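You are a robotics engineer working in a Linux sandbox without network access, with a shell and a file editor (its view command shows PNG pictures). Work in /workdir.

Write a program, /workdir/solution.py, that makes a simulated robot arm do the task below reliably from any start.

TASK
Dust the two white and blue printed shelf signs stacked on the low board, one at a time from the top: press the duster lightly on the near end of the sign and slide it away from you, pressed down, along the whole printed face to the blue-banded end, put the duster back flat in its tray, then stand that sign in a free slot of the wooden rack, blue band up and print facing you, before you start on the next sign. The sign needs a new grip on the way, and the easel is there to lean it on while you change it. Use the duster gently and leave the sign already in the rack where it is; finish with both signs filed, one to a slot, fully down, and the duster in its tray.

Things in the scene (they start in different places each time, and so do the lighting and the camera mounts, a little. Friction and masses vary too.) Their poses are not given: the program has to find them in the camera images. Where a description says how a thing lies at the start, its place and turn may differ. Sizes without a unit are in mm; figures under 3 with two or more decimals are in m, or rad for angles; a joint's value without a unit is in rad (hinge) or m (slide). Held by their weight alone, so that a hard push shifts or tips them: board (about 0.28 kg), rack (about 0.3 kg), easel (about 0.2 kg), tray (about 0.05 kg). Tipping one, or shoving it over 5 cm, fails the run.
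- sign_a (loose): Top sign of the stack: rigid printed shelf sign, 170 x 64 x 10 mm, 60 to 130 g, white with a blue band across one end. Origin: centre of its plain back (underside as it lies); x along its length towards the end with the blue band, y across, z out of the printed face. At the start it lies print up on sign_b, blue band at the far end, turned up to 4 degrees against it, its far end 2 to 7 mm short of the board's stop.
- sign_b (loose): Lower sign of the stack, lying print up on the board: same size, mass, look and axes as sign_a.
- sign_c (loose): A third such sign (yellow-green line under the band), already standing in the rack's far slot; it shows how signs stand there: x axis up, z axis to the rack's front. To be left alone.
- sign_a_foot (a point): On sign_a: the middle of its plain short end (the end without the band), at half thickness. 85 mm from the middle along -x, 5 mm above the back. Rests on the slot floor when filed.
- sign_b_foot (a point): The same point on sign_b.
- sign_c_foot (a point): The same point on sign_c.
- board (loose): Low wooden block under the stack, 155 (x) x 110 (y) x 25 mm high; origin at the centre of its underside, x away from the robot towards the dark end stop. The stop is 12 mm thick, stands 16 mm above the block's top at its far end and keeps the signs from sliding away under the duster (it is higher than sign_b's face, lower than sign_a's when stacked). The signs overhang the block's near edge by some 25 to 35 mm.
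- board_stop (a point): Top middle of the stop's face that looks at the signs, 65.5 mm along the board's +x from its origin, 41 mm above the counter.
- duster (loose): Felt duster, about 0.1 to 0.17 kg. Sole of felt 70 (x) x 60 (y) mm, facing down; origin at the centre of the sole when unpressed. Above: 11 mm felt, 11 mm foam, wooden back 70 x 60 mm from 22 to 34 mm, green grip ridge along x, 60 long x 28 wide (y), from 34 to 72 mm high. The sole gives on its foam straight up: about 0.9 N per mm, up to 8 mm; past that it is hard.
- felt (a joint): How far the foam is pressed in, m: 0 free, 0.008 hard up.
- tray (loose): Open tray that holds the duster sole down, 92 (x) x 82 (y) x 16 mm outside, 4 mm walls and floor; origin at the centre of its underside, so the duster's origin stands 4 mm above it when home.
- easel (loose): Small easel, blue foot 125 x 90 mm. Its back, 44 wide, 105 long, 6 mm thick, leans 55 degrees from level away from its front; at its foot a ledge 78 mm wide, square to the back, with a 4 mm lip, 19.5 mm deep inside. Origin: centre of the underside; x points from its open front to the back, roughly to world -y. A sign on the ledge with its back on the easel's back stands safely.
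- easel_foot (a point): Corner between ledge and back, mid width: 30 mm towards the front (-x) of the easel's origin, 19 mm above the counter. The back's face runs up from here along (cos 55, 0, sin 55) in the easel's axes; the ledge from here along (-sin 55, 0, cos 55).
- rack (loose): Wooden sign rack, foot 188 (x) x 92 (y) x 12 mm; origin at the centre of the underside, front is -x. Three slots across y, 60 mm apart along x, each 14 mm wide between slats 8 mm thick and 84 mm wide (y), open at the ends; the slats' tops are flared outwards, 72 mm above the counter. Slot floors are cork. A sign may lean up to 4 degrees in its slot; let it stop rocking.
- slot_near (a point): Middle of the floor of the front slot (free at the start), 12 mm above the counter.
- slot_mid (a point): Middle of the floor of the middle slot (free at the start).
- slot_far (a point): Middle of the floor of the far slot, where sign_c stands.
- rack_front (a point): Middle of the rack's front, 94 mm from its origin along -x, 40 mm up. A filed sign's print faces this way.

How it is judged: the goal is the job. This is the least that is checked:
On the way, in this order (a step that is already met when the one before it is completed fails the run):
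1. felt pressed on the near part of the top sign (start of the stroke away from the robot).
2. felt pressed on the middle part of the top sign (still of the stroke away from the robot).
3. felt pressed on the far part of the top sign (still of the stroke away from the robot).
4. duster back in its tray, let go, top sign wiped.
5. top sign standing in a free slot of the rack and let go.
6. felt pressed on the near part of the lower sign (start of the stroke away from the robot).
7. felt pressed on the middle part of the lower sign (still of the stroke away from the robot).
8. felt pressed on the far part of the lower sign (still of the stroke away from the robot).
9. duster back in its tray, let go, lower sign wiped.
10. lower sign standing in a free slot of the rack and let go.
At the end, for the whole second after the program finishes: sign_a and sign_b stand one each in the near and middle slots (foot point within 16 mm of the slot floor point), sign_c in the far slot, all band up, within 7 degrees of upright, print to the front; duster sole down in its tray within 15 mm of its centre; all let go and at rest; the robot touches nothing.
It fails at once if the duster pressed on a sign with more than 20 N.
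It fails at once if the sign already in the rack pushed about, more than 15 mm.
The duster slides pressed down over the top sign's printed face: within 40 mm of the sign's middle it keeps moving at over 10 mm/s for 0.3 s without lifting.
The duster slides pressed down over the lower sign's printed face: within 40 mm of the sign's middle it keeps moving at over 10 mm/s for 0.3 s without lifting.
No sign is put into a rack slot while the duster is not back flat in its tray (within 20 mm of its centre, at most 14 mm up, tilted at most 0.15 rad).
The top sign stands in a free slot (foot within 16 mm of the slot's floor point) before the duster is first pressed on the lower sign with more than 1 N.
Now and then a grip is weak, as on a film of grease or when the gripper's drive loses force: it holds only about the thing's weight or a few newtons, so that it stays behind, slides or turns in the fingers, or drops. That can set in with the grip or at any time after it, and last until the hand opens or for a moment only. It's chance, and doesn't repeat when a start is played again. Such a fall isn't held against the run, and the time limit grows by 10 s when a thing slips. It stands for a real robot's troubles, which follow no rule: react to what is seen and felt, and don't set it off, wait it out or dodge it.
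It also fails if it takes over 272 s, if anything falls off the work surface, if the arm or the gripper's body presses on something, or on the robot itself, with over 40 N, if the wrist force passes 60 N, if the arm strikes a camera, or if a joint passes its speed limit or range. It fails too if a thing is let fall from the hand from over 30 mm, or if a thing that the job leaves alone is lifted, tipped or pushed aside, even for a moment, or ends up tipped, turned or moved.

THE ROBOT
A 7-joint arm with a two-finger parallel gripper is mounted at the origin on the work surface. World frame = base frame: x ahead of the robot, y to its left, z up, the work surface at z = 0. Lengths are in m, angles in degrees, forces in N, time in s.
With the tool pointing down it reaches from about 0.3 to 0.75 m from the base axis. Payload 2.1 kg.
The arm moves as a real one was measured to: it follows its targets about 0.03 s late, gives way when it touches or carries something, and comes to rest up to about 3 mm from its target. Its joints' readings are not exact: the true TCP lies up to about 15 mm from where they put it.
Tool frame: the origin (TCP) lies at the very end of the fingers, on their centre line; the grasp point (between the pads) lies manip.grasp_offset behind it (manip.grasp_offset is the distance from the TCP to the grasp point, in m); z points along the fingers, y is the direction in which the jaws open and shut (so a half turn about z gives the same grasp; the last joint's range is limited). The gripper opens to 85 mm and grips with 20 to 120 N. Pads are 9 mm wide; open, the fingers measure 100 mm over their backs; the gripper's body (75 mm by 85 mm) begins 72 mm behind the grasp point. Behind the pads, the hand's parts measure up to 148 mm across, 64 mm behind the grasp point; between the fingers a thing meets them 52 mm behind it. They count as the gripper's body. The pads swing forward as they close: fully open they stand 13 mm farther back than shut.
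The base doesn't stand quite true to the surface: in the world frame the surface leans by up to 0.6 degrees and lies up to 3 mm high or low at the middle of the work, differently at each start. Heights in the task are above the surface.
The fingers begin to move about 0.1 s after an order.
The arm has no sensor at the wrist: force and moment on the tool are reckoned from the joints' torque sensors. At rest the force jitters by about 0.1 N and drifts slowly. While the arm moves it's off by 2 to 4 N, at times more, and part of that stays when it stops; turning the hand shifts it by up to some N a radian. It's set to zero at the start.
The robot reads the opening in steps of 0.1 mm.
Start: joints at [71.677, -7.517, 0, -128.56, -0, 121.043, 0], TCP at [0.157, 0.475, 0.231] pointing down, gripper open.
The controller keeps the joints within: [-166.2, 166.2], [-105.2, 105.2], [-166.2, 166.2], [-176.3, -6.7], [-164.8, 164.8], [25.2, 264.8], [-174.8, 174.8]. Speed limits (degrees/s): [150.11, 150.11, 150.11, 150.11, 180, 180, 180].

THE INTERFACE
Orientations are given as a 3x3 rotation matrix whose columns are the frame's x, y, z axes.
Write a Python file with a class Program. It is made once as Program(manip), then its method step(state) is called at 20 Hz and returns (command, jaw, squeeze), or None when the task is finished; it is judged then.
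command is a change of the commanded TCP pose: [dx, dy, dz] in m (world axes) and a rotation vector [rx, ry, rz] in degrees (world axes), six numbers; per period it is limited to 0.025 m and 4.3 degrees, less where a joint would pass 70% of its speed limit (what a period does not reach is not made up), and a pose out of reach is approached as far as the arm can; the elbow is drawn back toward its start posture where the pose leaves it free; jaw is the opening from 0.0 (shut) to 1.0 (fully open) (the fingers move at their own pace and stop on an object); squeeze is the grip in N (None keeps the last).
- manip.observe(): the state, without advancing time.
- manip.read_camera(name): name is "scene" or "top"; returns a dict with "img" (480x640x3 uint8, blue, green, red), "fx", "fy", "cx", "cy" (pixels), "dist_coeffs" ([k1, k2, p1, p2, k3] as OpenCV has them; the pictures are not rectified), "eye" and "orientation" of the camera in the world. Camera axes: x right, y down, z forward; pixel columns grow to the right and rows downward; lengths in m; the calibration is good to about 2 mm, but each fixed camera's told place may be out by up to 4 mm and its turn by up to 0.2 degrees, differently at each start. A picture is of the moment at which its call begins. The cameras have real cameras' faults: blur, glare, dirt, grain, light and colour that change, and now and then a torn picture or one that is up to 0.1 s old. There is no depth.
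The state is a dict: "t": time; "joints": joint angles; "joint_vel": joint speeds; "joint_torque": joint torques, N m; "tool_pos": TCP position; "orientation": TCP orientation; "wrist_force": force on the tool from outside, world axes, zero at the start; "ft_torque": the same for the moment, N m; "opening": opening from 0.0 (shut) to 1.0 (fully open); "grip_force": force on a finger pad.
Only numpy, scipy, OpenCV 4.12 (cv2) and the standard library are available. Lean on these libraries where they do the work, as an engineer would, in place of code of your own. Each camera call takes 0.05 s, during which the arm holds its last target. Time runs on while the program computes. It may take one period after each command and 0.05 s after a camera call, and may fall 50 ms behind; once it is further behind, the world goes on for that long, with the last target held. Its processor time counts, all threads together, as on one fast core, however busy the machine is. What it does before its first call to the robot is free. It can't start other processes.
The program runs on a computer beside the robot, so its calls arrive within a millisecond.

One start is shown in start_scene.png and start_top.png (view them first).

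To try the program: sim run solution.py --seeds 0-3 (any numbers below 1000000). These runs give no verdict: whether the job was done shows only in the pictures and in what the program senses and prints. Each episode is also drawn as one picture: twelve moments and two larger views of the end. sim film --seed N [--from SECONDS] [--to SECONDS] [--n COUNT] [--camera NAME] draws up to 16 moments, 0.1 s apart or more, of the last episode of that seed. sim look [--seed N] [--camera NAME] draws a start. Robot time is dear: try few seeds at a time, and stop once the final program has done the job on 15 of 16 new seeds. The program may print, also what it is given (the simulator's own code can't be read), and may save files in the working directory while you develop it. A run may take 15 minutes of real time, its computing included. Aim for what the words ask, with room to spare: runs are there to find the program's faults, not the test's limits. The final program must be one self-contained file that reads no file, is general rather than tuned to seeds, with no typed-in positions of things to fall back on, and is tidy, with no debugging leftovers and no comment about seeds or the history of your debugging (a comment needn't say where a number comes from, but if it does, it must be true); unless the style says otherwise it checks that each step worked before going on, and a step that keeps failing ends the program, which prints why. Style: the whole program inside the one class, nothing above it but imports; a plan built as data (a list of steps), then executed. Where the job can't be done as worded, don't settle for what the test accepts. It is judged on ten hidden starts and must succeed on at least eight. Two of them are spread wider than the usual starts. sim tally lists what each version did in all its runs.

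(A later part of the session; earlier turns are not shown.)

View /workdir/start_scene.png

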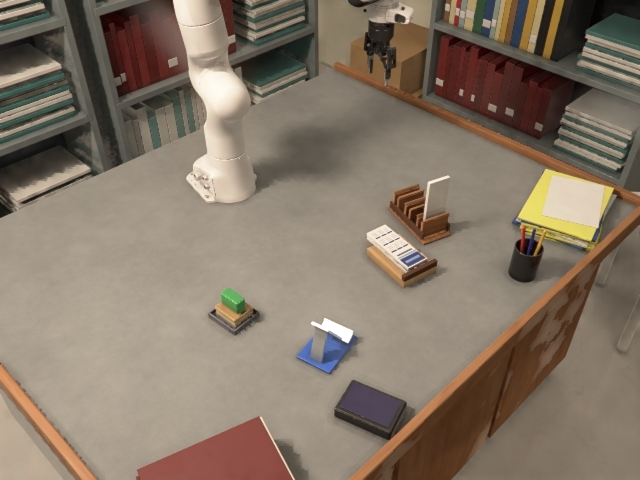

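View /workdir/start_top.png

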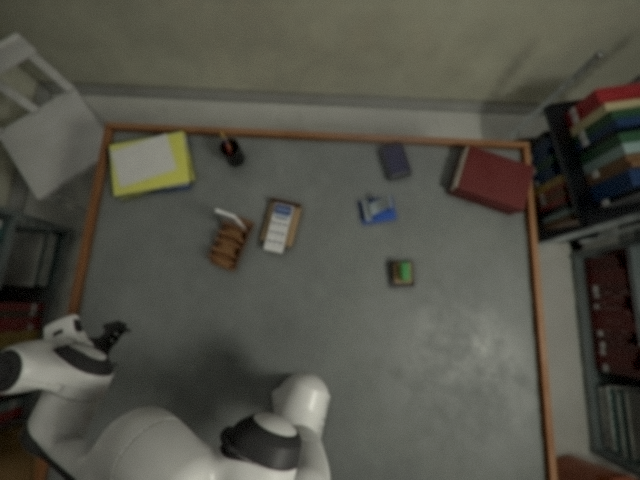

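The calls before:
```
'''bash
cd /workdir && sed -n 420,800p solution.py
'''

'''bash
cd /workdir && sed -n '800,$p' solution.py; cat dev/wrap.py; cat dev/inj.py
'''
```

```text

    @staticmethod
    def nudge(shift, turn):
        """Pose from a position and a rotation vector in rad."""
        out = np.eye(4)
        out[:3, :3] = cv2.Rodrigues(np.array(turn, float))[0]
        out[:3, 3] = shift
        return out

    @staticmethod
    def difference(goal, start):
        """Shift and rotation vector (rad) from one pose to another, in world axes."""
        return np.r_[goal[:3, 3] - start[:3, 3], Rotation.from_matrix(goal[:3, :3] @ start[:3, :3].T).as_rotvec()]

    @staticmethod
    def distance(first, second):
        return np.linalg.norm(first[:3, 3] - second[:3, 3])

    def turned_over(self, over):
        return self.pose((0, 0, 0.01), roll=180) if over else np.eye(4)

    def raised(self, pose, height):
        return self.pose((0, 0, height)) @ pose

    def in_slot(self, rack, slot):
        return rack @ self.pose((slot + 0.005, 0, 0.097), pitch=-90)

    def on_easel(self):
        return self.things["easel"] @ self.pose((-0.03, 0, 0.019), pitch=-55) @ self.pose((0.085, 0, 0))

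    def is_in_tray(self):
        duster = self.things["duster"]
        return self.distance(duster, self.things["tray"]) < 0.011 and duster[2, 3] < 0.007 and duster[2, 2] > 0.995

    def is_upright(self, name):
        return self.things[name][2, 2] > 0.7

    def is_lying(self, sign):
        return not self.held and not self.is_on_easel(sign) and abs(self.things[sign][2, 2]) > 0.6

    def is_on_easel(self, sign):
        seat = self.on_easel() @ self.facing
        return self.distance(self.things[sign], seat) < 0.025 and self.things[sign][:3, 0] @ seat[:3, 0] > 0.97

    def is_filed(self, sign, slots=SLOTS):
        foot = self.things[sign] @ self.pose((-0.085, 0, 0.005))
        return foot[2, 0] > 0.99 and any(
            self.distance(foot, self.things["rack"] @ self.pose((slot, 0, 0.012))) < 0.014 for slot in slots)

    def free_slots(self, sign):
        other = "sign_b" if sign == "sign_a" else "sign_a"
        return [slot for slot in self.SLOTS if not self.is_filed(other, [slot])]

    def best_grip(self, name, grips, destinations=()):
        """The first of the grips with the least trouble, where the thing is now and where it is to go."""
        least, best = np.inf, None
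        for grip in grips:
            trouble = sum(self.trouble(pose @ grip, name) for pose in (self.things[name], *destinations))
            if trouble < least:
                least, best = trouble, grip
            if not trouble:
                break
        self.expect(name, least < 100, "lies where the hand cannot get at it")
        return best

    def trouble(self, tool, name):
        """How awkward a tool pose at a thing is: 0 is easy, 100 is out of the question."""
        if tool[2, 2] > -0.25:
            return 100
        joints = self.joints_for(tool @ self.pose((0, 0, -0.05)))
        stretch = max(joints[3] + 60, -168 - joints[3], 0)
        hand = self.corners(self.hand_model(self.jaw * self.STROKE), tool)
        blocked = (self.skyline(hand, 0, name) > hand[..., 2]).any()
        return 3 * stretch + 3 * max(abs(joints[6]) - 140, 0) + 60 * blocked

    def turn_duster_for(self, place):
        """The duster is the same after a half turn: count it as held whichever way round suits the place."""
        self.in_hand = min(self.in_hand, self.in_hand @ self.pose(yaw=180),
                           key=lambda in_hand: self.trouble(place @ np.linalg.inv(in_hand), "duster"))

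    def holding_at(self, pose):
        """The tool pose that puts the held thing at the given pose."""
        return pose @ np.linalg.inv(self.in_hand)

    @staticmethod
    def corners(model, pose):
        """Corner points (boxes, 8, 3) of a model."""
        signs = np.mgrid[-1:2:2, -1:2:2, -1:2:2].reshape(3, -1).T
        places = pose @ np.array([place for _, place, _ in model])
        halves = np.array([half for *_, half in model])
        return (signs * halves[:, None]) @ places[:, :3, :3].transpose(0, 2, 1) + places[:, None, :3, 3]

    def free_spot(self, name):
        """The bare place nearest to a thing, on the robot's side of it, where the hand has room and is in plain view."""
        grid = np.mgrid[0.2:0.7:0.01, -0.6:0.6:0.01, 0:1].reshape(3, -1).T
        centre = self.things[name][:3, 3]
        reach = np.linalg.norm(grid, axis=1)
        free = (reach > 0.36) & (reach < max(np.linalg.norm(centre), 0.45))
        free &= (self.skyline(grid, 0.065) == 0) & (self.skyline(grid, 0.1) < 0.09)
        sight = self.first_views[0].eye - grid
        sight = grid + sight / np.linalg.norm(sight, axis=1, keepdims=True) * np.arange(0, 0.3, 0.02)[:, None, None]
        free &= (self.skyline(sight, 0.07) < sight[..., 2] + 0.06).all(0)
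        return grid[free][np.linalg.norm(grid[free] - centre, axis=1).argmin()]

    # ---------------------------------------------------------------- arm model

    def frames(self, joints):
        """Poses of the seven joints and the tool, for joint angles in rad."""
        out = [np.eye(4)]
        for link, angle in zip(self.links, joints):
            out.append(out[-1] @ link @ self.nudge((0, 0, 0), (0, 0, angle)))
        return np.array(out[1:] + [out[-1] @ self.pose((0, 0, self.TOOL_LENGTH))])

    @staticmethod
    def jacobian(frames):
        axes = frames[:7, :3, 2]
        return np.hstack([np.cross(axes, frames[7, :3, 3] - frames[:7, :3, 3]), axes]).T

    def joints_for(self, goal):
        """Joint angles (degrees) that bring the tool to the goal, or near it, with the elbow up."""
        joints = np.r_[np.arctan2(goal[1, 3], goal[0, 3]), np.radians([10, 0, -120, 0, 130, 0])]
        for _ in range(30):
            frames = self.frames(joints)
            jacobian = self.jacobian(frames)
            jacobian[:, 2] = 0
            change = jacobian.T @ np.linalg.solve(jacobian @ jacobian.T + 1e-3 * np.eye(6),
                                                  self.difference(goal, frames[7]))
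            joints += change / max(1, np.abs(change).max() / 0.25)
        return np.degrees(joints)

    def tool(self, calibration=None):
        """Where the tool is, by the joint readings and the calibration."""
        fix = (self.calibration if calibration is None else calibration) * self.ARM_SPREAD
        pose = self.nudge(fix[7:10], fix[10:13]) @ self.frames(np.radians(self.state["joints"]) + fix[:7])[7]
        pose[:3, 3] *= 1 + fix[13]
        return pose

    def correction(self):
        """The transform from the arm's own idea of the tool pose to the calibrated one."""
        told = self.pose(self.state["tool_pos"])
        told[:3, :3] = self.state["orientation"]
        return self.tool() @ np.linalg.inv(told)

    def add_sighting(self, measure, value, noise):
        """Note that measure(tool pose) equals value, and solve the calibration anew, discounting outliers."""
        now = measure(self.tool())
        slopes = np.transpose([measure(self.tool(self.calibration + 0.1 * e)) - now
                               for e in np.eye(len(self.calibration))]) / 0.1
        self.sightings.extend(np.column_stack([slopes, value - now + slopes @ self.calibration]) / noise)
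        rows, values = np.array(self.sightings)[:, :-1], np.array(self.sightings)[:, -1]
        weights = np.ones(len(values))
        for _ in range(5):
            self.calibration = np.linalg.solve(rows.T * weights @ rows + np.eye(rows.shape[1]), rows.T * weights @ values)
            weights = 1 / (1 + (rows @ self.calibration - values) ** 2 / 6)
        self.aim = self.correction() @ self.sent

    @staticmethod
    def finger_lag(gap):
        """How far behind the TCP the fingertips stand at a given gap."""
        return 0.0572 - np.sqrt(0.0575 ** 2 - (gap / 2 - 0.0057) ** 2)

    def force(self):
        """Wrist force since the last look, without single spikes."""
        return np.median(self.forces, 0) - self.tare

    def load(self):
        return np.linalg.norm(self.force())

    def gap(self):
        return self.state["opening"] * self.STROKE

    # ---------------------------------------------------------------- motion

    def send(self, aim, trim=0.0):
        """Command one period; trim is added to make up for the arm's give."""
        target = np.linalg.inv(self.correction()) @ aim
        change = self.difference(target, self.sent) + trim
        self.aim, self.sent = aim, target
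        yield np.r_[change[:3], np.degrees(change[3:])]
        if self.held:
            name = self.held
            self.things[name] = self.tool() @ self.in_hand
            if self.gap() < 0.8 * self.held_gap - 0.004:
                self.held = None
            self.expect(name, self.held, "slipped out of the fingers")

    def wait(self, seconds):
        for _ in range(round(seconds / self.PERIOD)):
            yield from self.send(self.aim)

    def settle(self):
        """Trim the command until the tool rests at its aim."""
        yield from self.wait(0.25)
        for _ in range(16):
            error = self.difference(self.aim, self.tool())
            if np.linalg.norm(error[:3]) < 0.0005 and np.linalg.norm(error[3:]) < 0.004:
                break
            yield from self.send(self.aim, np.clip(0.2 * error, -0.01, 0.01))
        self.require(np.linalg.norm(error[:3]) < 0.004, "the arm did not reach its place")

    def between(self, start, goal):
        """Function giving the pose at a share of the way; heading and tilt change apart, so the wrist never wraps."""
        def split(pose):
            x, y, z = -pose[:3, 2]
            tilt = np.array([-y, x, 0]) / np.sinc(np.arccos(np.clip(z, -1, 1)) / np.pi)
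            level = self.nudge((0, 0, 0), -tilt) @ pose
            heading, bearing = np.degrees([np.arctan2(level[1, 0], level[0, 0]), np.arctan2(pose[1, 3], pose[0, 3])])
            return np.r_[pose[:3, 3], tilt, bearing + (heading - bearing + 180) % 360 - 180]

        def at(share):
            mix = first + share * (last - first)
            mix[:2] *= max(1, closest / np.hypot(*mix[:2]))
            return self.nudge(mix[:3], mix[3:6]) @ self.pose(yaw=mix[6], roll=180)

        first, last = split(start), split(goal)
        closest = min(0.47, np.hypot(*first[:2]) - 0.01, np.hypot(*last[:2]) - 0.01)  # to the robot's base
        turn = np.hypot(np.degrees(np.linalg.norm((last - first)[3:6])), last[6] - first[6])
        return at, np.linalg.norm((last - first)[:3]), turn

    def move(self, goal, speed=0.3, lifts=(0, 0)):
        """Move that starts and stops softly, raised on the way by the lifts; gives up if it runs into something."""
        def aim_at(phase):
            share = phase ** 3 * (10 - 15 * phase + 6 * phase ** 2)
            return self.raised(at(share), np.interp(share, np.linspace(0, 1, len(lifts)), lifts))

        at, length, turn = self.between(self.raised(self.aim, -lifts[0]), goal)
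        length = np.hypot(length, np.abs(np.diff(lifts)).sum())
        seconds = max(1.875 * length / speed, 1.875 * turn / 70, np.sqrt(length / 0.11), 0.3)
        phase = 0.0
        while phase < 0.999:
            advance = min(self.PERIOD / seconds, 1 - phase)
            jacobian = self.jacobian(self.frames(np.radians(self.state["joints"])))
            rates = np.linalg.pinv(jacobian) @ self.difference(aim_at(phase + advance), self.aim) / self.PERIOD
            phase += advance / np.clip(np.abs(rates / self.JOINT_SPEEDS).max() / 0.5, 1, 4)
            yield from self.send(aim_at(phase))
            self.require(self.load() < (18 if speed > 0.15 else 11), "the hand ran into something")

    def skyline(self, points, margin, without=None):
        """Height of the tallest thing within about the margin of each point."""
        def cells(xyz):
            return tuple(np.moveaxis(np.clip((xyz[..., :2] + 1) / 0.005, 0, 399).astype(int), -1, 0))

        heights = np.zeros((400, 400))
        for name in self.things.keys() - {without}:
            for _, place, half in self.models[name]:
                grid = np.meshgrid(*[np.linspace(-h, h, int(h / 0.004) + 2) for h in half], [1])
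                solid = np.reshape(grid, (4, -1)).T @ (self.things[name] @ place).T
                np.maximum.at(heights, cells(solid), solid[:, 2])
        width = 2 * round(margin / 0.005) + 1
        return cv2.dilate(heights, cv2.getStructuringElement(cv2.MORPH_ELLIPSE, (width, width)))[cells(points)]

    def travel(self, goal):
        """Go to the goal, no higher than it takes for the hand and its load to clear the things on the way."""
        at, length, turn = self.between(self.aim, goal)
        boxes = self.corners(self.hand_model(self.gap()) + self.hand_model(self.jaw * self.STROKE), np.eye(4))
        hand_points = 8 * len(boxes)
        if self.held:
            load = self.corners(self.models[self.held], self.in_hand)
            boxes = np.vstack([boxes, *np.linspace(load, np.roll(load, 4, axis=1), 7)])
        shares = np.linspace(0, 1, 41)
        path = np.array([at(share) for share in shares])
        swept = boxes.reshape(-1, 3) @ path[:, :3, :3].transpose(0, 2, 1) + path[:, None, :3, 3]
        swept[:, hand_points:, 2] -= 0.022  # the load may slide down in the fingers
        needs = (self.skyline(swept, 0.02, self.held) + 0.018 - swept[..., 2]).max(1)
        apart = np.maximum(np.abs(shares - shares[:, None]) - 0.075, 0) * max(length, turn / 500)
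        lifts = gaussian_filter1d(np.maximum((needs - apart).max(1), 0), 2.5, mode="nearest")
        if lifts[0] > 0.001:
            yield from self.move(self.raised(self.aim, lifts[0]))
        yield from self.move(goal, 0.4, lifts)
        if lifts[-1] > 1e-4:
            yield from self.move(goal)

    def steady(self, goal, speed):
        """The poses, one a period, of a straight move at a constant speed."""
        at, length, _ = self.between(self.aim, goal)
        return [at(share) for share in np.linspace(0, 1, int(length / speed / self.PERIOD) + 2)[1:]]

    def slide(self, goal, speed):
        """Steady move under light contact."""
        for aim in self.steady(goal, speed):
            yield from self.send(aim)
            self.require(self.load() < 13, "the hand met too much resistance")

    def feel(self, goal, speed, force=3):
        """Steady move that stops at a contact and eases off; tells whether there was one."""
        heading = (goal[:3, 3] - self.aim[:3, 3]) / self.distance(goal, self.aim)
        pushes, lags, trim = [], [], 0.0
        for aim in self.steady(goal, speed):
            yield from self.send(aim, trim)
            error = self.difference(aim, self.tool())
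            pushes.append(-self.force() @ heading)
            lags.append(error[:3] @ heading)
            error[:3] -= lags[-1] * heading
            trim = 0.12 * error * (pushes[-1] - pushes[0] < 3)  # keeps to the line while nothing pushes back
            stalled = len(lags) > 7 and lags[-1] - np.median(lags[-10:-2]) > 0.0005
            if pushes[-1] - pushes[0] > force + 5 or stalled and pushes[-1] - np.median(pushes[-12:-2]) > force:
                yield from self.send(self.pose(-heading * (lags[-1] - 0.001)) @ aim)
                return True
        return False

    def press(self, touching):
        """Lower the duster until its foam has given by PRESS, going by the height as far as the force agrees."""
        free = [self.force()[2]]
        for aim in self.steady(self.raised(touching, -0.011), 0.012):
            yield from self.send(aim)
            depth = touching[2, 3] - self.tool()[2, 3]
            felt = (self.force()[2] - np.median(free[-12:])) / self.FOAM
            if depth < -0.002:
                free.append(self.force()[2])
            if np.clip(depth, felt - 0.002, felt + 0.0015) > self.PRESS:
                return
            self.require(self.load() < 10, "the duster met too much resistance")
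        raise RuntimeError("the duster found nothing to press on")

    def fingers(self, gap):
        """Order a gap and wait until the fingers have stopped, or press on something as they shut."""
        self.jaw = gap / self.STROKE
        gaps = []
        for _ in range(60):
            yield from self.send(self.aim)
            gaps.append(self.gap())
            if len(gaps) > 6 and np.ptp(gaps[-4:]) < 0.0003 or gap == 0 and self.load() > 14:
                break

    def grasp(self, name, width):
        """Shut the fingers on a thing, which centres and squares it between the pads."""
        yield from self.settle()
        yield from self.fingers(0)
        self.found.discard(name)
        self.expect(name, -0.006 < self.gap() - width < 0.003, "is not between the fingers")
        middle = self.pose((0, 0, 0.005))
        in_hand = np.linalg.inv(self.tool()) @ self.things[name] @ middle
        in_hand[1, 3] = 0
        across = in_hand[:3, :3] @ np.round(in_hand[1, :3])
        in_hand[:3, :3] = Rotation.align_vectors([0, 1, 0], across)[0].as_matrix() @ in_hand[:3, :3]
        self.held, self.held_gap, self.in_hand = name, self.gap(), in_hand @ np.linalg.inv(middle)

    def lift(self, shift):
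        """Lift the thing just gripped; if the pads lose their force or it slides to their tips, set it down again."""
        name, start, rest = self.held, self.aim, self.things[self.held]
        unsure = 0
        for command in self.move(self.pose(shift) @ start, speed=0.07):
            yield command
            firm = self.state["grip_force"] > 0.55 * self.SQUEEZE and self.gap() > self.held_gap - 0.001
            unsure = 0 if firm else unsure + 1
            if unsure == 3:
                yield from self.move(start, speed=0.05)
                yield from self.release()
                self.things[name] = rest
                raise RuntimeError("the grip is weak")

    def release(self):
        yield from self.wait(0.15)
        self.held = None
        yield from self.fingers(min(self.held_gap + 0.026, self.STROKE))
        yield from self.move(self.aim @ self.pose((0, 0, -0.06)), speed=0.16)

    # ---------------------------------------------------------------- models

    def box(self, colour, x, y, z, frame=np.eye(4)):
        """One box of a model; each extent (mm) is a (from, to) pair or a centred width.

        The colour's first word names its usual shade; boxes of one full name share a fitted shade.
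        """
        span = np.array([(-e / 2, e / 2) if np.isscalar(e) else sorted(e) for e in (x, y, z)]) / 1000
        return colour, frame @ self.pose(span.mean(1)), np.diff(span)[:, 0] / 2

    def build_models(self):
        box = self.box
        face = (10, 10.1)
        sign = [box("white", 170, 64, (0, 10)), box("band", (50, 82), 58, face),
                box("pale", (61.5, 70), 46, (10, 10.2)), box("pale", (42, 47), 58, face),
                box("ink", (32, 36), 49, face)]
        sign += [box("ink row", (x - 1.2, x + 1.2), 55, face) for x in (16, -17.5, -51)]
        board = [box("pine", 155, 110, (0, 25)), box("dark", (65.5, 77.5), 110, (25, 41)),
                 box("teak", (65.5, 77.6), 110.2, (0, 25))]
        duster = [box("grey", 70, 60, (0, 11)), box("foam", 67, 58, (11, 22)),
                  box("pine", 70, 60, (22, 34)), box("green", 57, 26, (34, 71.5))]
        tray = [box("metal", 84, 74, (0, 4))]
        rack = [box("teak foot", 188, 92, (0, 11))]
        for side in (-1, 1):
```

```text
        for side in (-1, 1):
            tray += [box("black", (42 * side, 46 * side), 82, (0, 16)),
                     box("black", 92, (37 * side, 41 * side), (0, 16))]
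            rack.append(box("dark", 164, (40 * side, 46 * side), (11, 35)))
            for slot in (-60, 0, 60):
                flare = self.pose(((slot + 7 * side) / 1000, 0, 0.0635), pitch=32 * side)
                rack += [box("teak", (slot + 7 * side, slot + 15 * side), 84, (11, 63.5)),
                         box(f"teak flare {side}", (0, 5 * side), 84, (0, 10), flare)]
        back = self.pose((-0.03, 0, 0.019), pitch=-55)
        easel = [box("blue", 125, 90, (0, 6)), box("metal", (0, 105), 44, (-6, 0), back),
                 box("metal strut", 7, 32, (0, 86), self.pose((0.047, 0, 0), pitch=-17)),
                 box("metal ledge", (-9, 0), 78, (-6, 23), back), box("metal ledge", (0, 4), 78, (19.5, 23), back)]
        return {"sign_a": sign, "sign_b": sign, "sign_c": sign, "board": board, "duster": duster,
                "tray": tray, "rack": rack, "easel": easel}

    def hand_model(self, gap):
        """The gripper in the tool frame; the wrist above it only masks the picture."""
        base = self.pose((0, 0, -0.1806))
        parts = [self.box("black", 26, 71, (0, 68), base), self.box("black", 37, 51, (0, 79), base),
                 self.box("unknown", (0, 90), 66, (-48, -16), base @ self.pose(yaw=45))]
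        for yaw in (0, 45, 90, 135):
            parts += [self.box("black", 70, 29, (-25, 38), base @ self.pose(yaw=yaw)),
                      self.box("unknown", 92, 38, (-50, -18), base @ self.pose(yaw=yaw))]
        # Pivots of a finger's four-bar linkage, as y + iz in mm from the gripper's base.
        swing = np.exp(1j * (np.arccos((gap * 500 - 5.7) / 57.5) - np.arctan2(44, 37)))
        inner, outer = 13.2 + 60.9j, 30.6 + 54.9j
        knuckle, crank = inner + (37 + 44j) * swing, outer + (31.5 - 3.8j) * swing
        heel, tip = knuckle + 18 - 6.5j, knuckle - 7.5 + 62.5j
        bars = [("black", outer, crank, 14, 7, 4), ("black", crank, heel, 24, 11, 4),
                ("black", inner, knuckle, 26, 11, 3), ("black", heel, knuckle, 15, 10, 3),
                ("black", knuckle + 3, tip + 10 - 25j, 12, 5.5, 0), ("grey", tip + 3.5 - 48j, tip + 3.5, 9, 7, 0)]
        for yaw in (0, 180):
            for colour, a, b, wide, thick, overhang in bars:
                frame = self.pose((0, a.real / 1000, a.imag / 1000), roll=np.angle(b - a, deg=True))
                parts.append(self.box(f"{colour} {yaw}", wide, (-overhang, abs(b - a) + overhang), thick,
                                      base @ self.pose(yaw=yaw) @ frame))
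        return parts

    # ---------------------------------------------------------------- vision

    def picture(self, camera, count=3):
        """A view: the trimmed mean of a few pictures, in opponent colours relative to the counter's."""
        shots = [self.manip.read_camera(camera) for _ in range(count)]
        shot = shots[0]
        stack = np.array([s["img"] for s in shots], np.float32)
        image = (stack.sum(0) - stack.min(0) - stack.max(0)) / (count - 2)
        view = SimpleNamespace(name=camera, eye=np.array(shot["eye"]), axes=np.array(shot["orientation"]),
                               barrel=shot["dist_coeffs"][0], focal=np.array([shot["fx"], shot["fy"]]),
                               centre=[shot["cx"], shot["cy"]] + self.top_shift * (camera == "top"))
        counter = np.mgrid[0.3:0.7:20j, -0.5:0.5:40j, 0:1].reshape(3, -1).T
        u, v = np.clip(self.project(view, counter), 0, (639, 479)).astype(int).T
        view.image = cv2.transform(image / np.maximum(np.median(image[v, u], 0), 1), self.OPPONENT)
        if camera == "scene":  # its colour is more blurred than its brightness
            view.image[..., 1:] = (2 * view.image - cv2.GaussianBlur(view.image, (0, 0), 1))[..., 1:]
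        return view

    @staticmethod
    def project(view, points):
        local = (points - view.eye) @ view.axes
        flat = local[..., :2] / local[..., 2:]
        return flat * (1 + view.barrel * (flat ** 2).sum(-1, keepdims=True)) * view.focal + view.centre

    @staticmethod
    def rays(view, u, v):
        """World directions (3, ...) through pixels, scaled to unit depth."""
        x, y = np.broadcast_arrays((u - view.centre[0]) / view.focal[0], (v - view.centre[1]) / view.focal[1])
        bend = view.barrel * (x * x + y * y)
        shrink = 1 / (1 + bend / (1 + bend) ** 2)
        return np.tensordot(view.axes, np.stack([x * shrink, y * shrink, np.ones_like(x)]), 1).astype(np.float32)

    def colour_masks(self, view):
        light, red, yellow = np.moveaxis(self.blurred(view.image, 1), 2, 0)
        return {"blue": yellow < -0.3 * light, "green": (red < -0.15 * light) & (yellow > 0),
                "wood": (red > 0.08 * light) & (yellow > 0.12 * light)}

    def patches(self, view, mask, height):
        """Places, at the given height, of the mask's patches within the arm's reach; largest first."""
        mask = cv2.morphologyEx(mask.astype(np.uint8), cv2.MORPH_OPEN, np.ones((3, 3)))
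        rays = self.rays(view, np.arange(640)[None], np.arange(480)[:, None])
        ground = view.eye[:, None, None] + rays * (height - view.eye[2]) / rays[2]
        mask &= (np.hypot(ground[0], ground[1]) < 0.82) & (ground[0] > 0.15) & (np.abs(ground[1]) < 0.65)
        count, labels = cv2.connectedComponents(cv2.dilate(mask, np.ones((3, 3))))
        found = sorted((ground[:2, labels * mask == i] for i in range(1, count)), key=lambda p: -p.shape[1])
        return [patch.mean(1) for patch in found if patch.shape[1] >= 20]

    def draw(self, view, bodies, wanted, margin, fine):
        """Ray-cast the bodies {name: (model, pose)} in a window round the wanted ones, fine x fine rays a pixel.

        Gives each pixel's cover by each visible face (face 0 is the background), its depth and its owner.
        """
        outlines = {name: self.project(view, self.corners(*body)) for name, body in bodies.items()}
        extent = np.vstack([outlines[name] for name in wanted])
        low = np.clip(extent.min((0, 1)) - margin, 0, (632, 472)).astype(int)
        high = np.clip(extent.max((0, 1)) + margin + 1, low + 8, (640, 480)).astype(int)
        u, v = [a + (np.arange((b - a) * fine) + 0.5) / fine - 0.5 for a, b in zip(low, high)]
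        rays = self.rays(view, u[None], v[:, None])
        depth = np.full(rays.shape[1:], np.inf, np.float32)
        label = np.zeros(depth.shape, int)
        faces = {("", "counter", 0): (0, 1.0)}
        for name, (model, pose) in bodies.items():
            for (colour, place, half), outline in zip(model, outlines[name]):
                a, b = np.maximum(([outline.min(0), outline.max(0) + 1] - low + 0.5) * fine, 0).astype(int)
                part = np.s_[..., a[1]:b[1], a[0]:b[0]]
                if not depth[part].size:
                    continue
                at = np.float32(pose @ place)
                inverse = 1 / (np.tensordot(at[:3, :3].T, rays[part], 1) + 1e-12)
                middle = np.float32((at[:3, 3] - view.eye) @ at[:3, :3])[:, None, None] * inverse
                reach = np.float32(half)[:, None, None] * np.abs(inverse)
                entries = middle - reach
                hit = entries.max(0) < np.minimum((middle + reach).min(0), depth[part])
                ids = [faces.setdefault((name, colour, axis), (len(faces), 0.7 + 0.4 * abs(at[2, axis])))[0]
                       for axis in range(3)]
                depth[part][hit] = entries[:, hit].max(0)
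                label[part][hit] = ids[0] + entries[:, hit].argmax(0)
        width, height = high - low
        seen = np.bincount(np.append(label, 0), minlength=len(faces)) > 0
        label, count = (np.cumsum(seen) - 1)[label], seen.sum()
        cell = (np.arange(height * fine) // fine * width)[:, None] + np.arange(width * fine) // fine
        cover = np.bincount((cell * count + label).ravel(), minlength=width * height * count)
        cover = cover.reshape(height, width, count).astype(np.float32) / fine ** 2
        paints = np.float32([np.multiply(self.COLOURS[colour.split()[0]], shade / 140)
                             for (_, colour, _), (_, shade) in faces.items()])
        owners = np.array([name for name, *_ in faces])[seen]
        centres = np.s_[..., fine // 2::fine, fine // 2::fine]
        return SimpleNamespace(low=low, high=high, cover=self.blurred(cover, self.BLUR[view.name]),
                               paints=paints[seen] @ self.OPPONENT.T, owners=owners, owner=owners[label[centres]],
                               known=np.array([colour != "unknown" for _, colour, _ in faces])[seen],
                               image=view.image[low[1]:high[1], low[0]:high[0]],
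                               rays=rays[centres], depth=depth[centres])

    @staticmethod
    def blurred(image, sigma):
        return cv2.GaussianBlur(image, (0, 0), sigma).reshape(image.shape) if sigma else image

    def search(self, views, model, guesses, radius):
        """Slide each guessed pose over the counter; gives the best correlation with the views and its pose."""
        steps = np.linspace(-radius, radius, 2 * min(round(radius / 0.002), 50) + 1)
        shifts = np.stack(np.meshgrid(steps, steps, [0.0]), -1)[:, :, 0]
        best = (-1, None)
        for guess in guesses:
            score = 0
            for view in views:
                drawn = self.draw(view, {"it": (model, guess)}, ["it"], 4, 1)
                moved = np.float32(self.project(view, guess[:3, 3] + shifts) - self.project(view, guess[:3, 3]))
                pad = int(np.abs(moved).max()) + 2
                columns, rows = [np.arange(a - pad, b + pad) for a, b in zip(drawn.low, drawn.high)]
                window = view.image.take(rows, 0, mode="clip").take(columns, 1, mode="clip")
                match = cv2.matchTemplate(window, drawn.cover @ drawn.paints, cv2.TM_CCOEFF_NORMED)
                if view.name == "top":  # the two cameras may disagree by a few pixels
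                    match = cv2.dilate(match, np.ones((5, 5)))
                score = score + cv2.remap(match, moved + pad, None, cv2.INTER_LINEAR) / len(views)
            if score.max() > best[0]:
                best = (score.max(), self.pose(shifts.reshape(-1, 3)[score.argmax()]) @ guess)
        return best

    def paint(self, view, bodies, wanted, soften=0):
        """Draw the bodies with the shades that fit the view best, on a background continued from around them.

        Gives the ray cast, the picture, the painting and the mask of pixels where the two can be compared.
        """
        drawn = self.draw(view, bodies, wanted, 8, 2 if view.name == "top" or soften else 3)
        image, cover = self.blurred(drawn.image, soften), self.blurred(drawn.cover, soften)
        bare = np.dstack([image, np.ones_like(image[..., 0])]) * (cover[..., :1] > 0.97)
        bare = self.blurred(bare, 1.5 + 2 * soften) + 1e-4 * bare.mean((0, 1))
        behind = cover[..., :1] * bare[..., :3] / (bare[..., 3:] + 1e-12)
        used = (cover[..., 0] < 0.995) & (cover @ drawn.known > 0.95)
        shares = cover[used][:, 1:]
        paints = np.linalg.solve(shares.T @ shares + 0.3 * np.eye(shares.shape[1]),
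                                 shares.T @ (image - behind)[used] + 0.3 * drawn.paints[1:])
        return drawn, image, behind + cover[..., 1:] @ paints, used

    def agreement(self, views, bodies, name, soften=0):
        """How well a body's edges show in the views where it is supposed to be; 1 is perfect."""
        def edges(image):
            slopes = np.dstack(np.gradient(self.blurred(image, 0.7), axis=(0, 1)))[near]
            return np.ravel(slopes / np.sqrt(np.linalg.norm(slopes, axis=1, keepdims=True) + 0.02))

        def likeness(a, b):
            return 2 * a @ b / (a @ a + b @ b + 0.001 * near.sum() + 0.01)

        scores = []
        for view in views:
            drawn, image, painting, _ = self.paint(view, bodies, [name], soften)
            near = cv2.dilate(drawn.cover @ (drawn.owners == name), np.ones((3, 3))) > 0.3
            foreign = ~drawn.known if name == "hand" else drawn.owners == "hand"
            near &= cv2.dilate(drawn.cover @ foreign, np.ones((5, 5))) < 0.2
            # The usual colours count too, except for a sign seen from the side, which may be light or dark.
            usual = 0.7 if view.name == "top" else 0 if name.startswith("sign") else 0.4
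            scores.append((1 - usual) * likeness(edges(image), edges(painting))
                          + usual * likeness(edges(image), edges(drawn.cover @ drawn.paints)))
        return np.mean(scores)

    def compare(self, view, bodies, wanted, soften):
        """Normal equations for moving the wanted bodies (6 each) and the top picture (2) to match the view."""
        drawn, image, drawing, used = self.paint(view, bodies, wanted, soften)
        slopes = np.stack([np.gradient(drawing, axis=1), np.gradient(drawing, axis=0)], -1)
        misfit = ((image - drawing) ** 2).sum(2)
        typical = 3 * np.median(np.append(misfit[used], 0)) + 1e-5
        weights = (typical + misfit) ** -0.5 / (1 + 2 * np.hypot(soften, self.BLUR[view.name]))
        # An edge moves with the body that is nearest to the camera there.
        reach = np.ones((5, 5) if soften or view.name == "top" else (3, 3))
        front = cv2.erode(np.minimum(drawn.depth, 8), reach)
        size = 6 * len(wanted) + 2
        normal, right = np.zeros((size, size)), np.zeros(size)
        for i, name in enumerate(wanted):
            pose = bodies[name][1]
            mine = used & (cv2.erode(np.where(drawn.owner == name, drawn.depth, 9), reach) <= front)
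            points = view.eye + (drawn.rays[:, mine] * front[mine]).T
            flow = np.stack([self.project(view, points + 1e-4 * axis) - self.project(view, points)
                             for axis in pose[:3, :3].T], -1) / 1e-4
            along = -slopes[mine] @ flow
            lever = (points - pose[:3, 3]) @ pose[:3, :3]
            rows = np.zeros((len(points), 3, size))
            rows[..., 6 * i:6 * i + 6] = np.concatenate([along, np.cross(lever[:, None], along)], -1)
            rows[..., -2:] = -slopes[mine] * (view.name == "top")
            rows = (rows * weights[mine][:, None, None]).reshape(-1, size)
            normal += rows.T @ rows
            right += rows.T @ ((image - drawing)[mine] * weights[mine][:, None]).ravel()
        return normal, right

    def bodies(self):
        """Everything that shows in a picture, the hand included."""
        if self.held:
            self.things[self.held] = self.tool() @ self.in_hand
        bodies = {name: (self.models[name], pose) for name, pose in self.things.items()}
        return {**bodies, "hand": (self.hand_model(self.gap()), self.tool())}

    def refine(self, views, bodies, slacks, schedule):
        """Move the bodies named in slacks to match the views, coarse to fine; gives the top picture's shift."""
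        unit = np.repeat([1e-3, np.pi / 180], 3)
        slack = np.concatenate([unit * s for s in slacks.values()] + [[0.4 if self.top_shift.any() else 2.0] * 2])
        starts = dict(bodies)
        total = change = np.zeros(len(slack))
        for soften in schedule:
            shifted = [SimpleNamespace(**{**vars(v), "centre": v.centre + change[-2:] * (v.name == "top")})
                       for v in views]
            normal, right = map(sum, zip(*[self.compare(view, bodies, list(slacks), soften) for view in shifted]))
            total = total + np.linalg.solve(slack[:, None] * normal * slack + np.eye(len(slack)), slack * right - total)
            change = total * slack
            for name, (shift, turn) in zip(slacks, change[:-2].reshape(-1, 2, 3)):
                bodies[name] = (starts[name][0], starts[name][1] @ self.nudge(shift, turn))
        return change[-2:]

    def fit(self, views, slacks):
        """Update the poses of the things named in slacks."""
        bodies = self.bodies()
        shift = self.refine(views, bodies, slacks, (1.5, 1.5, 1, 1, 0, 0, 0, 0))
        self.things.update({name: bodies[name][1] for name in slacks})
        return shift

    def choose(self, views, name, guesses, schedule=(1.5, 1.5, 1, 1, 0, 0, 0, 0), accept=None):
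        """Refine each (pose, slack, handicap) guess and keep the one the views agree with best; gives its score."""
        bodies = self.bodies()
        best = -1
        for pose, slack, handicap in guesses:
            bodies[name] = (self.models[name], pose)
            self.refine(views, bodies, {name: slack}, schedule)
            score = self.agreement(views, bodies, name) - handicap
            if score > best and (accept is None or accept(bodies, name, score)):
                best, self.things[name] = score, bodies[name][1]
        return best

    def nearby(self, views, name):
        """Guesses for a lying thing: where it was, and where it may have been pushed to."""
        pose = self.things[name]
        turns = [pose @ self.nudge((0, 0, 0), np.radians(turn) * pose[2, :3]) for turn in range(-15, 16, 5)]
        _, pushed = self.search(views, self.models[name], turns, 0.03)
        return [(pose, self.level_slack(pose), 0), (pushed, self.level_slack(pose), 0.03)]

    @staticmethod
    def level_slack(pose):
        """Slack that lets a thing slide and turn on the counter, whichever of its sides is up."""
        up = np.abs(pose[2, :3])
        return np.r_[6 * (1 - up), 4 * up]

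    def slot_guesses(self, slot):
        upright = self.in_slot(self.things["rack"], slot)
        return [(upright @ self.pose((-0.06, 0, 0), pitch=lean) @ self.pose((0.06, 0, 0)), (2, 4, 2, 0, 2, 1), 0)
                for lean in (-3, 0, 3)]

    def confirm(self, view, name):
        seen = name in self.found or self.agreement([view], self.bodies(), name) > 0.45
        self.expect(name, seen, "is not where it should be")

    def track(self, view, name):
        """Update the pose of a lying thing and make sure that it is there."""
        self.choose([view], name, self.nearby([view], name))
        self.confirm(view, name)

    def check_load(self, view):
        """Measure how the held thing sits in the fingers; gives how far any corner of it has shifted."""
        def rough_score(pose):
            return self.agreement([view], {**bodies, name: (model, pose)}, name, soften=1.5)

        name, bodies, tool = self.held, self.bodies(), self.tool()
        model, before = bodies[name]
        across = np.abs(self.in_hand[1, :3])
        pinched = across[2] > 0.5
        firm = (2, 0.5, 0.7, 0, 1.5, 0) if name == "duster" else (2, 3, 2, 0, 2.5, 0.7) if pinched else (4, 0.5, 1, 0, 3, 0)
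        loose = np.r_[6 - 5 * across, 0.7 + 7 * across]
        slides = (product((0, -0.012, 0.012, -0.024), [0], (0.003, -0.008, -0.017, -0.026)) if name == "duster" else
                  product((0, -0.01, -0.02, -0.03) if pinched else np.arange(-0.072, 0.02, 0.012), [0], [0]))
        pads = tool @ self.pose((0, 0, -0.01))
        slips = [pads @ self.pose(pitch=turn) @ np.linalg.inv(pads) @ before @ self.pose(slide)
                 for slide, turn in product(slides, (0, -15, 15) if name == "duster" else (0, -10, 10, -22, 22, -35, 35))]
        likely = sorted(slips, key=rough_score)[-3:]
        score = self.choose([view], name, [(before, firm, 0)] + [(pose, loose, 0.04) for pose in [before] + likely])
        self.require(score > 0.38, f"the {name} is not seen in the fingers")
        self.in_hand = np.linalg.inv(tool) @ self.things[name]
        return np.linalg.norm(self.corners(model, self.things[name]) - self.corners(model, before), axis=2).max()

    def look(self, doubt=0.0):
        """Come to rest, take a view and add the hand's place in it to the calibration; gives the view."""
        def pixel(pose):
            return self.project(view, (pose @ (0, 0, -0.085, 1))[:3])

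        yield from self.settle()
        yield from self.wait(0.15)
        self.tare = self.tare + self.force()
        view = self.picture("scene")
        bodies = self.bodies()
        model, tool = bodies["hand"]
        guesses = [tool]
        if doubt:
            change = view.image - self.first_views[0].image
            guesses.append(self.search([SimpleNamespace(**{**vars(view), "image": change})], model, [tool], doubt)[1])
        finds = []
        for guess in guesses:
            bodies["hand"] = (model, guess)
            self.refine([view], bodies, {"hand": (4, 4, 4, 0, 0, 0)}, (1, 1, 0, 0, 0))
            finds.append((self.agreement([view], bodies, "hand"), bodies["hand"][1]))
        score, seen = max(finds, key=lambda find: find[0])
        if score > 0.6:
            self.add_sighting(pixel, pixel(seen), 0.25)
        else:
            self.require(not doubt, "the hand is not in sight")
        return view


import pickle as _pk, time as _tm, copy as _cp
_Base = Program
class Program(_Base):
    def __init__(s, m):
        np.set_printoptions(precision=1, suppress=True, linewidth=200)
        s.log=[]; s.fits=[]; s.tag=''; s.out=[]; s.rel=[]
        super().__init__(m)
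    def step(s, st):
        try: r=super().step(st)
        except Exception:
            import traceback; traceback.print_exc(); r=None
        g=s.runner; tag=[]
        while g is not None and hasattr(g,'gi_code'): tag.append(g.gi_code.co_name); g=g.gi_yieldfrom
        s.log.append(('/'.join(tag[1:-1]),st,s.tool(),s.aim,s.held))
        if r is None:
            n='data/run_%d.pkl'%_tm.time_ns(); _pk.dump((s.log,s.fits[4:][-(48-8*min(3,len(s.rel))):],(s.rel[:3],s.first_views,s.first_places),s.out),open(n,'wb')); print(n)
        return r
    def say(s,*a): s.out.append('%.1f '%s.state['t']+(s.log[-1][0].split('/')[0] if s.log else '')+' '+' '.join(map(str,a)))
    def add_sighting(s, m, v, n):
        k=1000 if len(v)==1 else 1; a=(v-m(s.tool()))*k
        super().add_sighting(m,v,n); s.say('   sight',a,'->',(v-m(s.tool()))*k)
    def fit(s, views, slacks, *a, **k):
        b0=s.bodies(); t=_tm.process_time(); r=super().fit(views,slacks,*a,**k)
        for n in slacks:
            d=s.difference(np.linalg.inv(b0[n][1])@s.things[n],np.eye(4)); s.say(' fit',n,d[:3]*1000,np.degrees(d[3:]),'%.2fs'%(_tm.process_time()-t))
        V=[]
        for v in views[:1]:
            v=_cp.copy(v); v.image=np.clip(v.image*60+100.5,0,255).astype(np.uint8); V.append(v)
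        s.fits.append((s.state['t'],V,b0,s.bodies(),slacks,s.held))
        return r
    def choose(s, views, n, *a, **k):
        b0=s.bodies(); t=_tm.process_time(); r=super().choose(views,n,*a,**k)
        d=s.difference(np.linalg.inv(b0[n][1])@s.things[n],np.eye(4)); s.say(' choose',n,d[:3]*1000,np.degrees(d[3:]),'score %.2f'%r,'%.2fs'%(_tm.process_time()-t))
        V=[]
        for v in views[:1]:
            v=_cp.copy(v); v.image=np.clip(v.image*60+100.5,0,255).astype(np.uint8); V.append(v)
        s.fits.append((s.state['t'],V,b0,{**b0,n:(b0[n][0],s.things[n])},{n:0},s.held))
        return r
    def confirm(s,v,n):
        s.say('confirm',n,'%.2f'%s.agreement([v],s.bodies(),n)); super().confirm(v,n)
    def relocate(s,V,n):
        s.rel.append((V,n,dict(s.things),s.state,s.calibration,s.facing,s.top_shift)); super().relocate(V,n)
        T=s.things[n]; print('   found',T[:3,3]*1000,Rotation.from_matrix(T[:3,:3]).as_euler('ZYX',degrees=True),s.out[-1][-17:])
    def check_result(s):
        yield from super().check_result(); V=[s.picture('scene'),s.picture('top')]
        print('   final',[round(float(s.agreement(V,s.bodies(),n)),2) for n in ('sign_a','sign_b','sign_c','duster')])
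        s.fit(V,{'rack':s.FLAT,'sign_c':(0,4,3,0,3,0)});s.fit(V,{'board':s.FLAT});s.fit(V,{'tray':s.FLAT,'duster':s.FLAT})
        print('   moved',{n:round(float(s.distance(s.things[n],s.first_places[n]))*1000,1) for n in('rack','sign_c','board','easel','tray')})
    def press(s,T):
        yield from super().press(T); s.say('press depth %.1f'%((T[2,3]-s.tool()[2,3])*1000),s.force()); s.T=T
    def slide(s,g,v):
        F=[]
        for c in super().slide(g,v): F.append(np.r_[s.force(),s.tool()[2,3]]); yield c
        F=np.array(F)
        if v==.04: s.say('stroke Fz',F[:,2].min().round(1),F[:,2].mean().round(1),F[:,2].max().round(1),'depth',(s.T[2,3]-F[[5,-1],3])*1000,'endF',F[-1,:3])
    def feel(s,g,v,force=3):
        r=yield from super().feel(g,v,force); s.say('feel',r,'left %.1f'%(s.distance(g,s.tool())*1000)); return r
    def grasp(s,n,w):
        yield from super().grasp(n,w); s.say('grasp',n,'%.1f %.1f'%(s.gap()*1000,s.state['grip_force']),s.state['wrist_force'],s.state['joints'])


_Dbg = Program
class Program(_Dbg):
    """Test harness: lets go of things on the way."""
    CASES={(531,-258):{'return_duster/travel':14,'take_top/lift':8},(545,-422):{'dust/slide':25,'file/travel':68},(618,-313):{'take_duster/lift':10,'take_flat/lift':14,'take_top/lift':14},(449,-191):{'dust/travel':22,'file/travel':35}}
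    def build_plan(s):
        s.drop=0; s.todo=None
        return [p for p in super().build_plan() if 'sign_b' not in p.stage and p.stage!='finish']
    def step(s,st):
        r=super().step(st)
        if r is None or not s.things: return r
        if s.todo is None: s.todo=s.CASES[min(s.CASES,key=lambda k:np.linalg.norm(s.things['easel'][:2,3]*1000-k))]
        for k in s.todo:
            if s.log[-1][0].startswith(k):
                s.todo[k]-=1
                if s.todo[k]==0: s.drop=7; s.j=st['opening']+.08; print('   INJECT',k,st['t'])
        if s.drop: s.drop-=1; return r[0],s.j,r[2]
        return r
```

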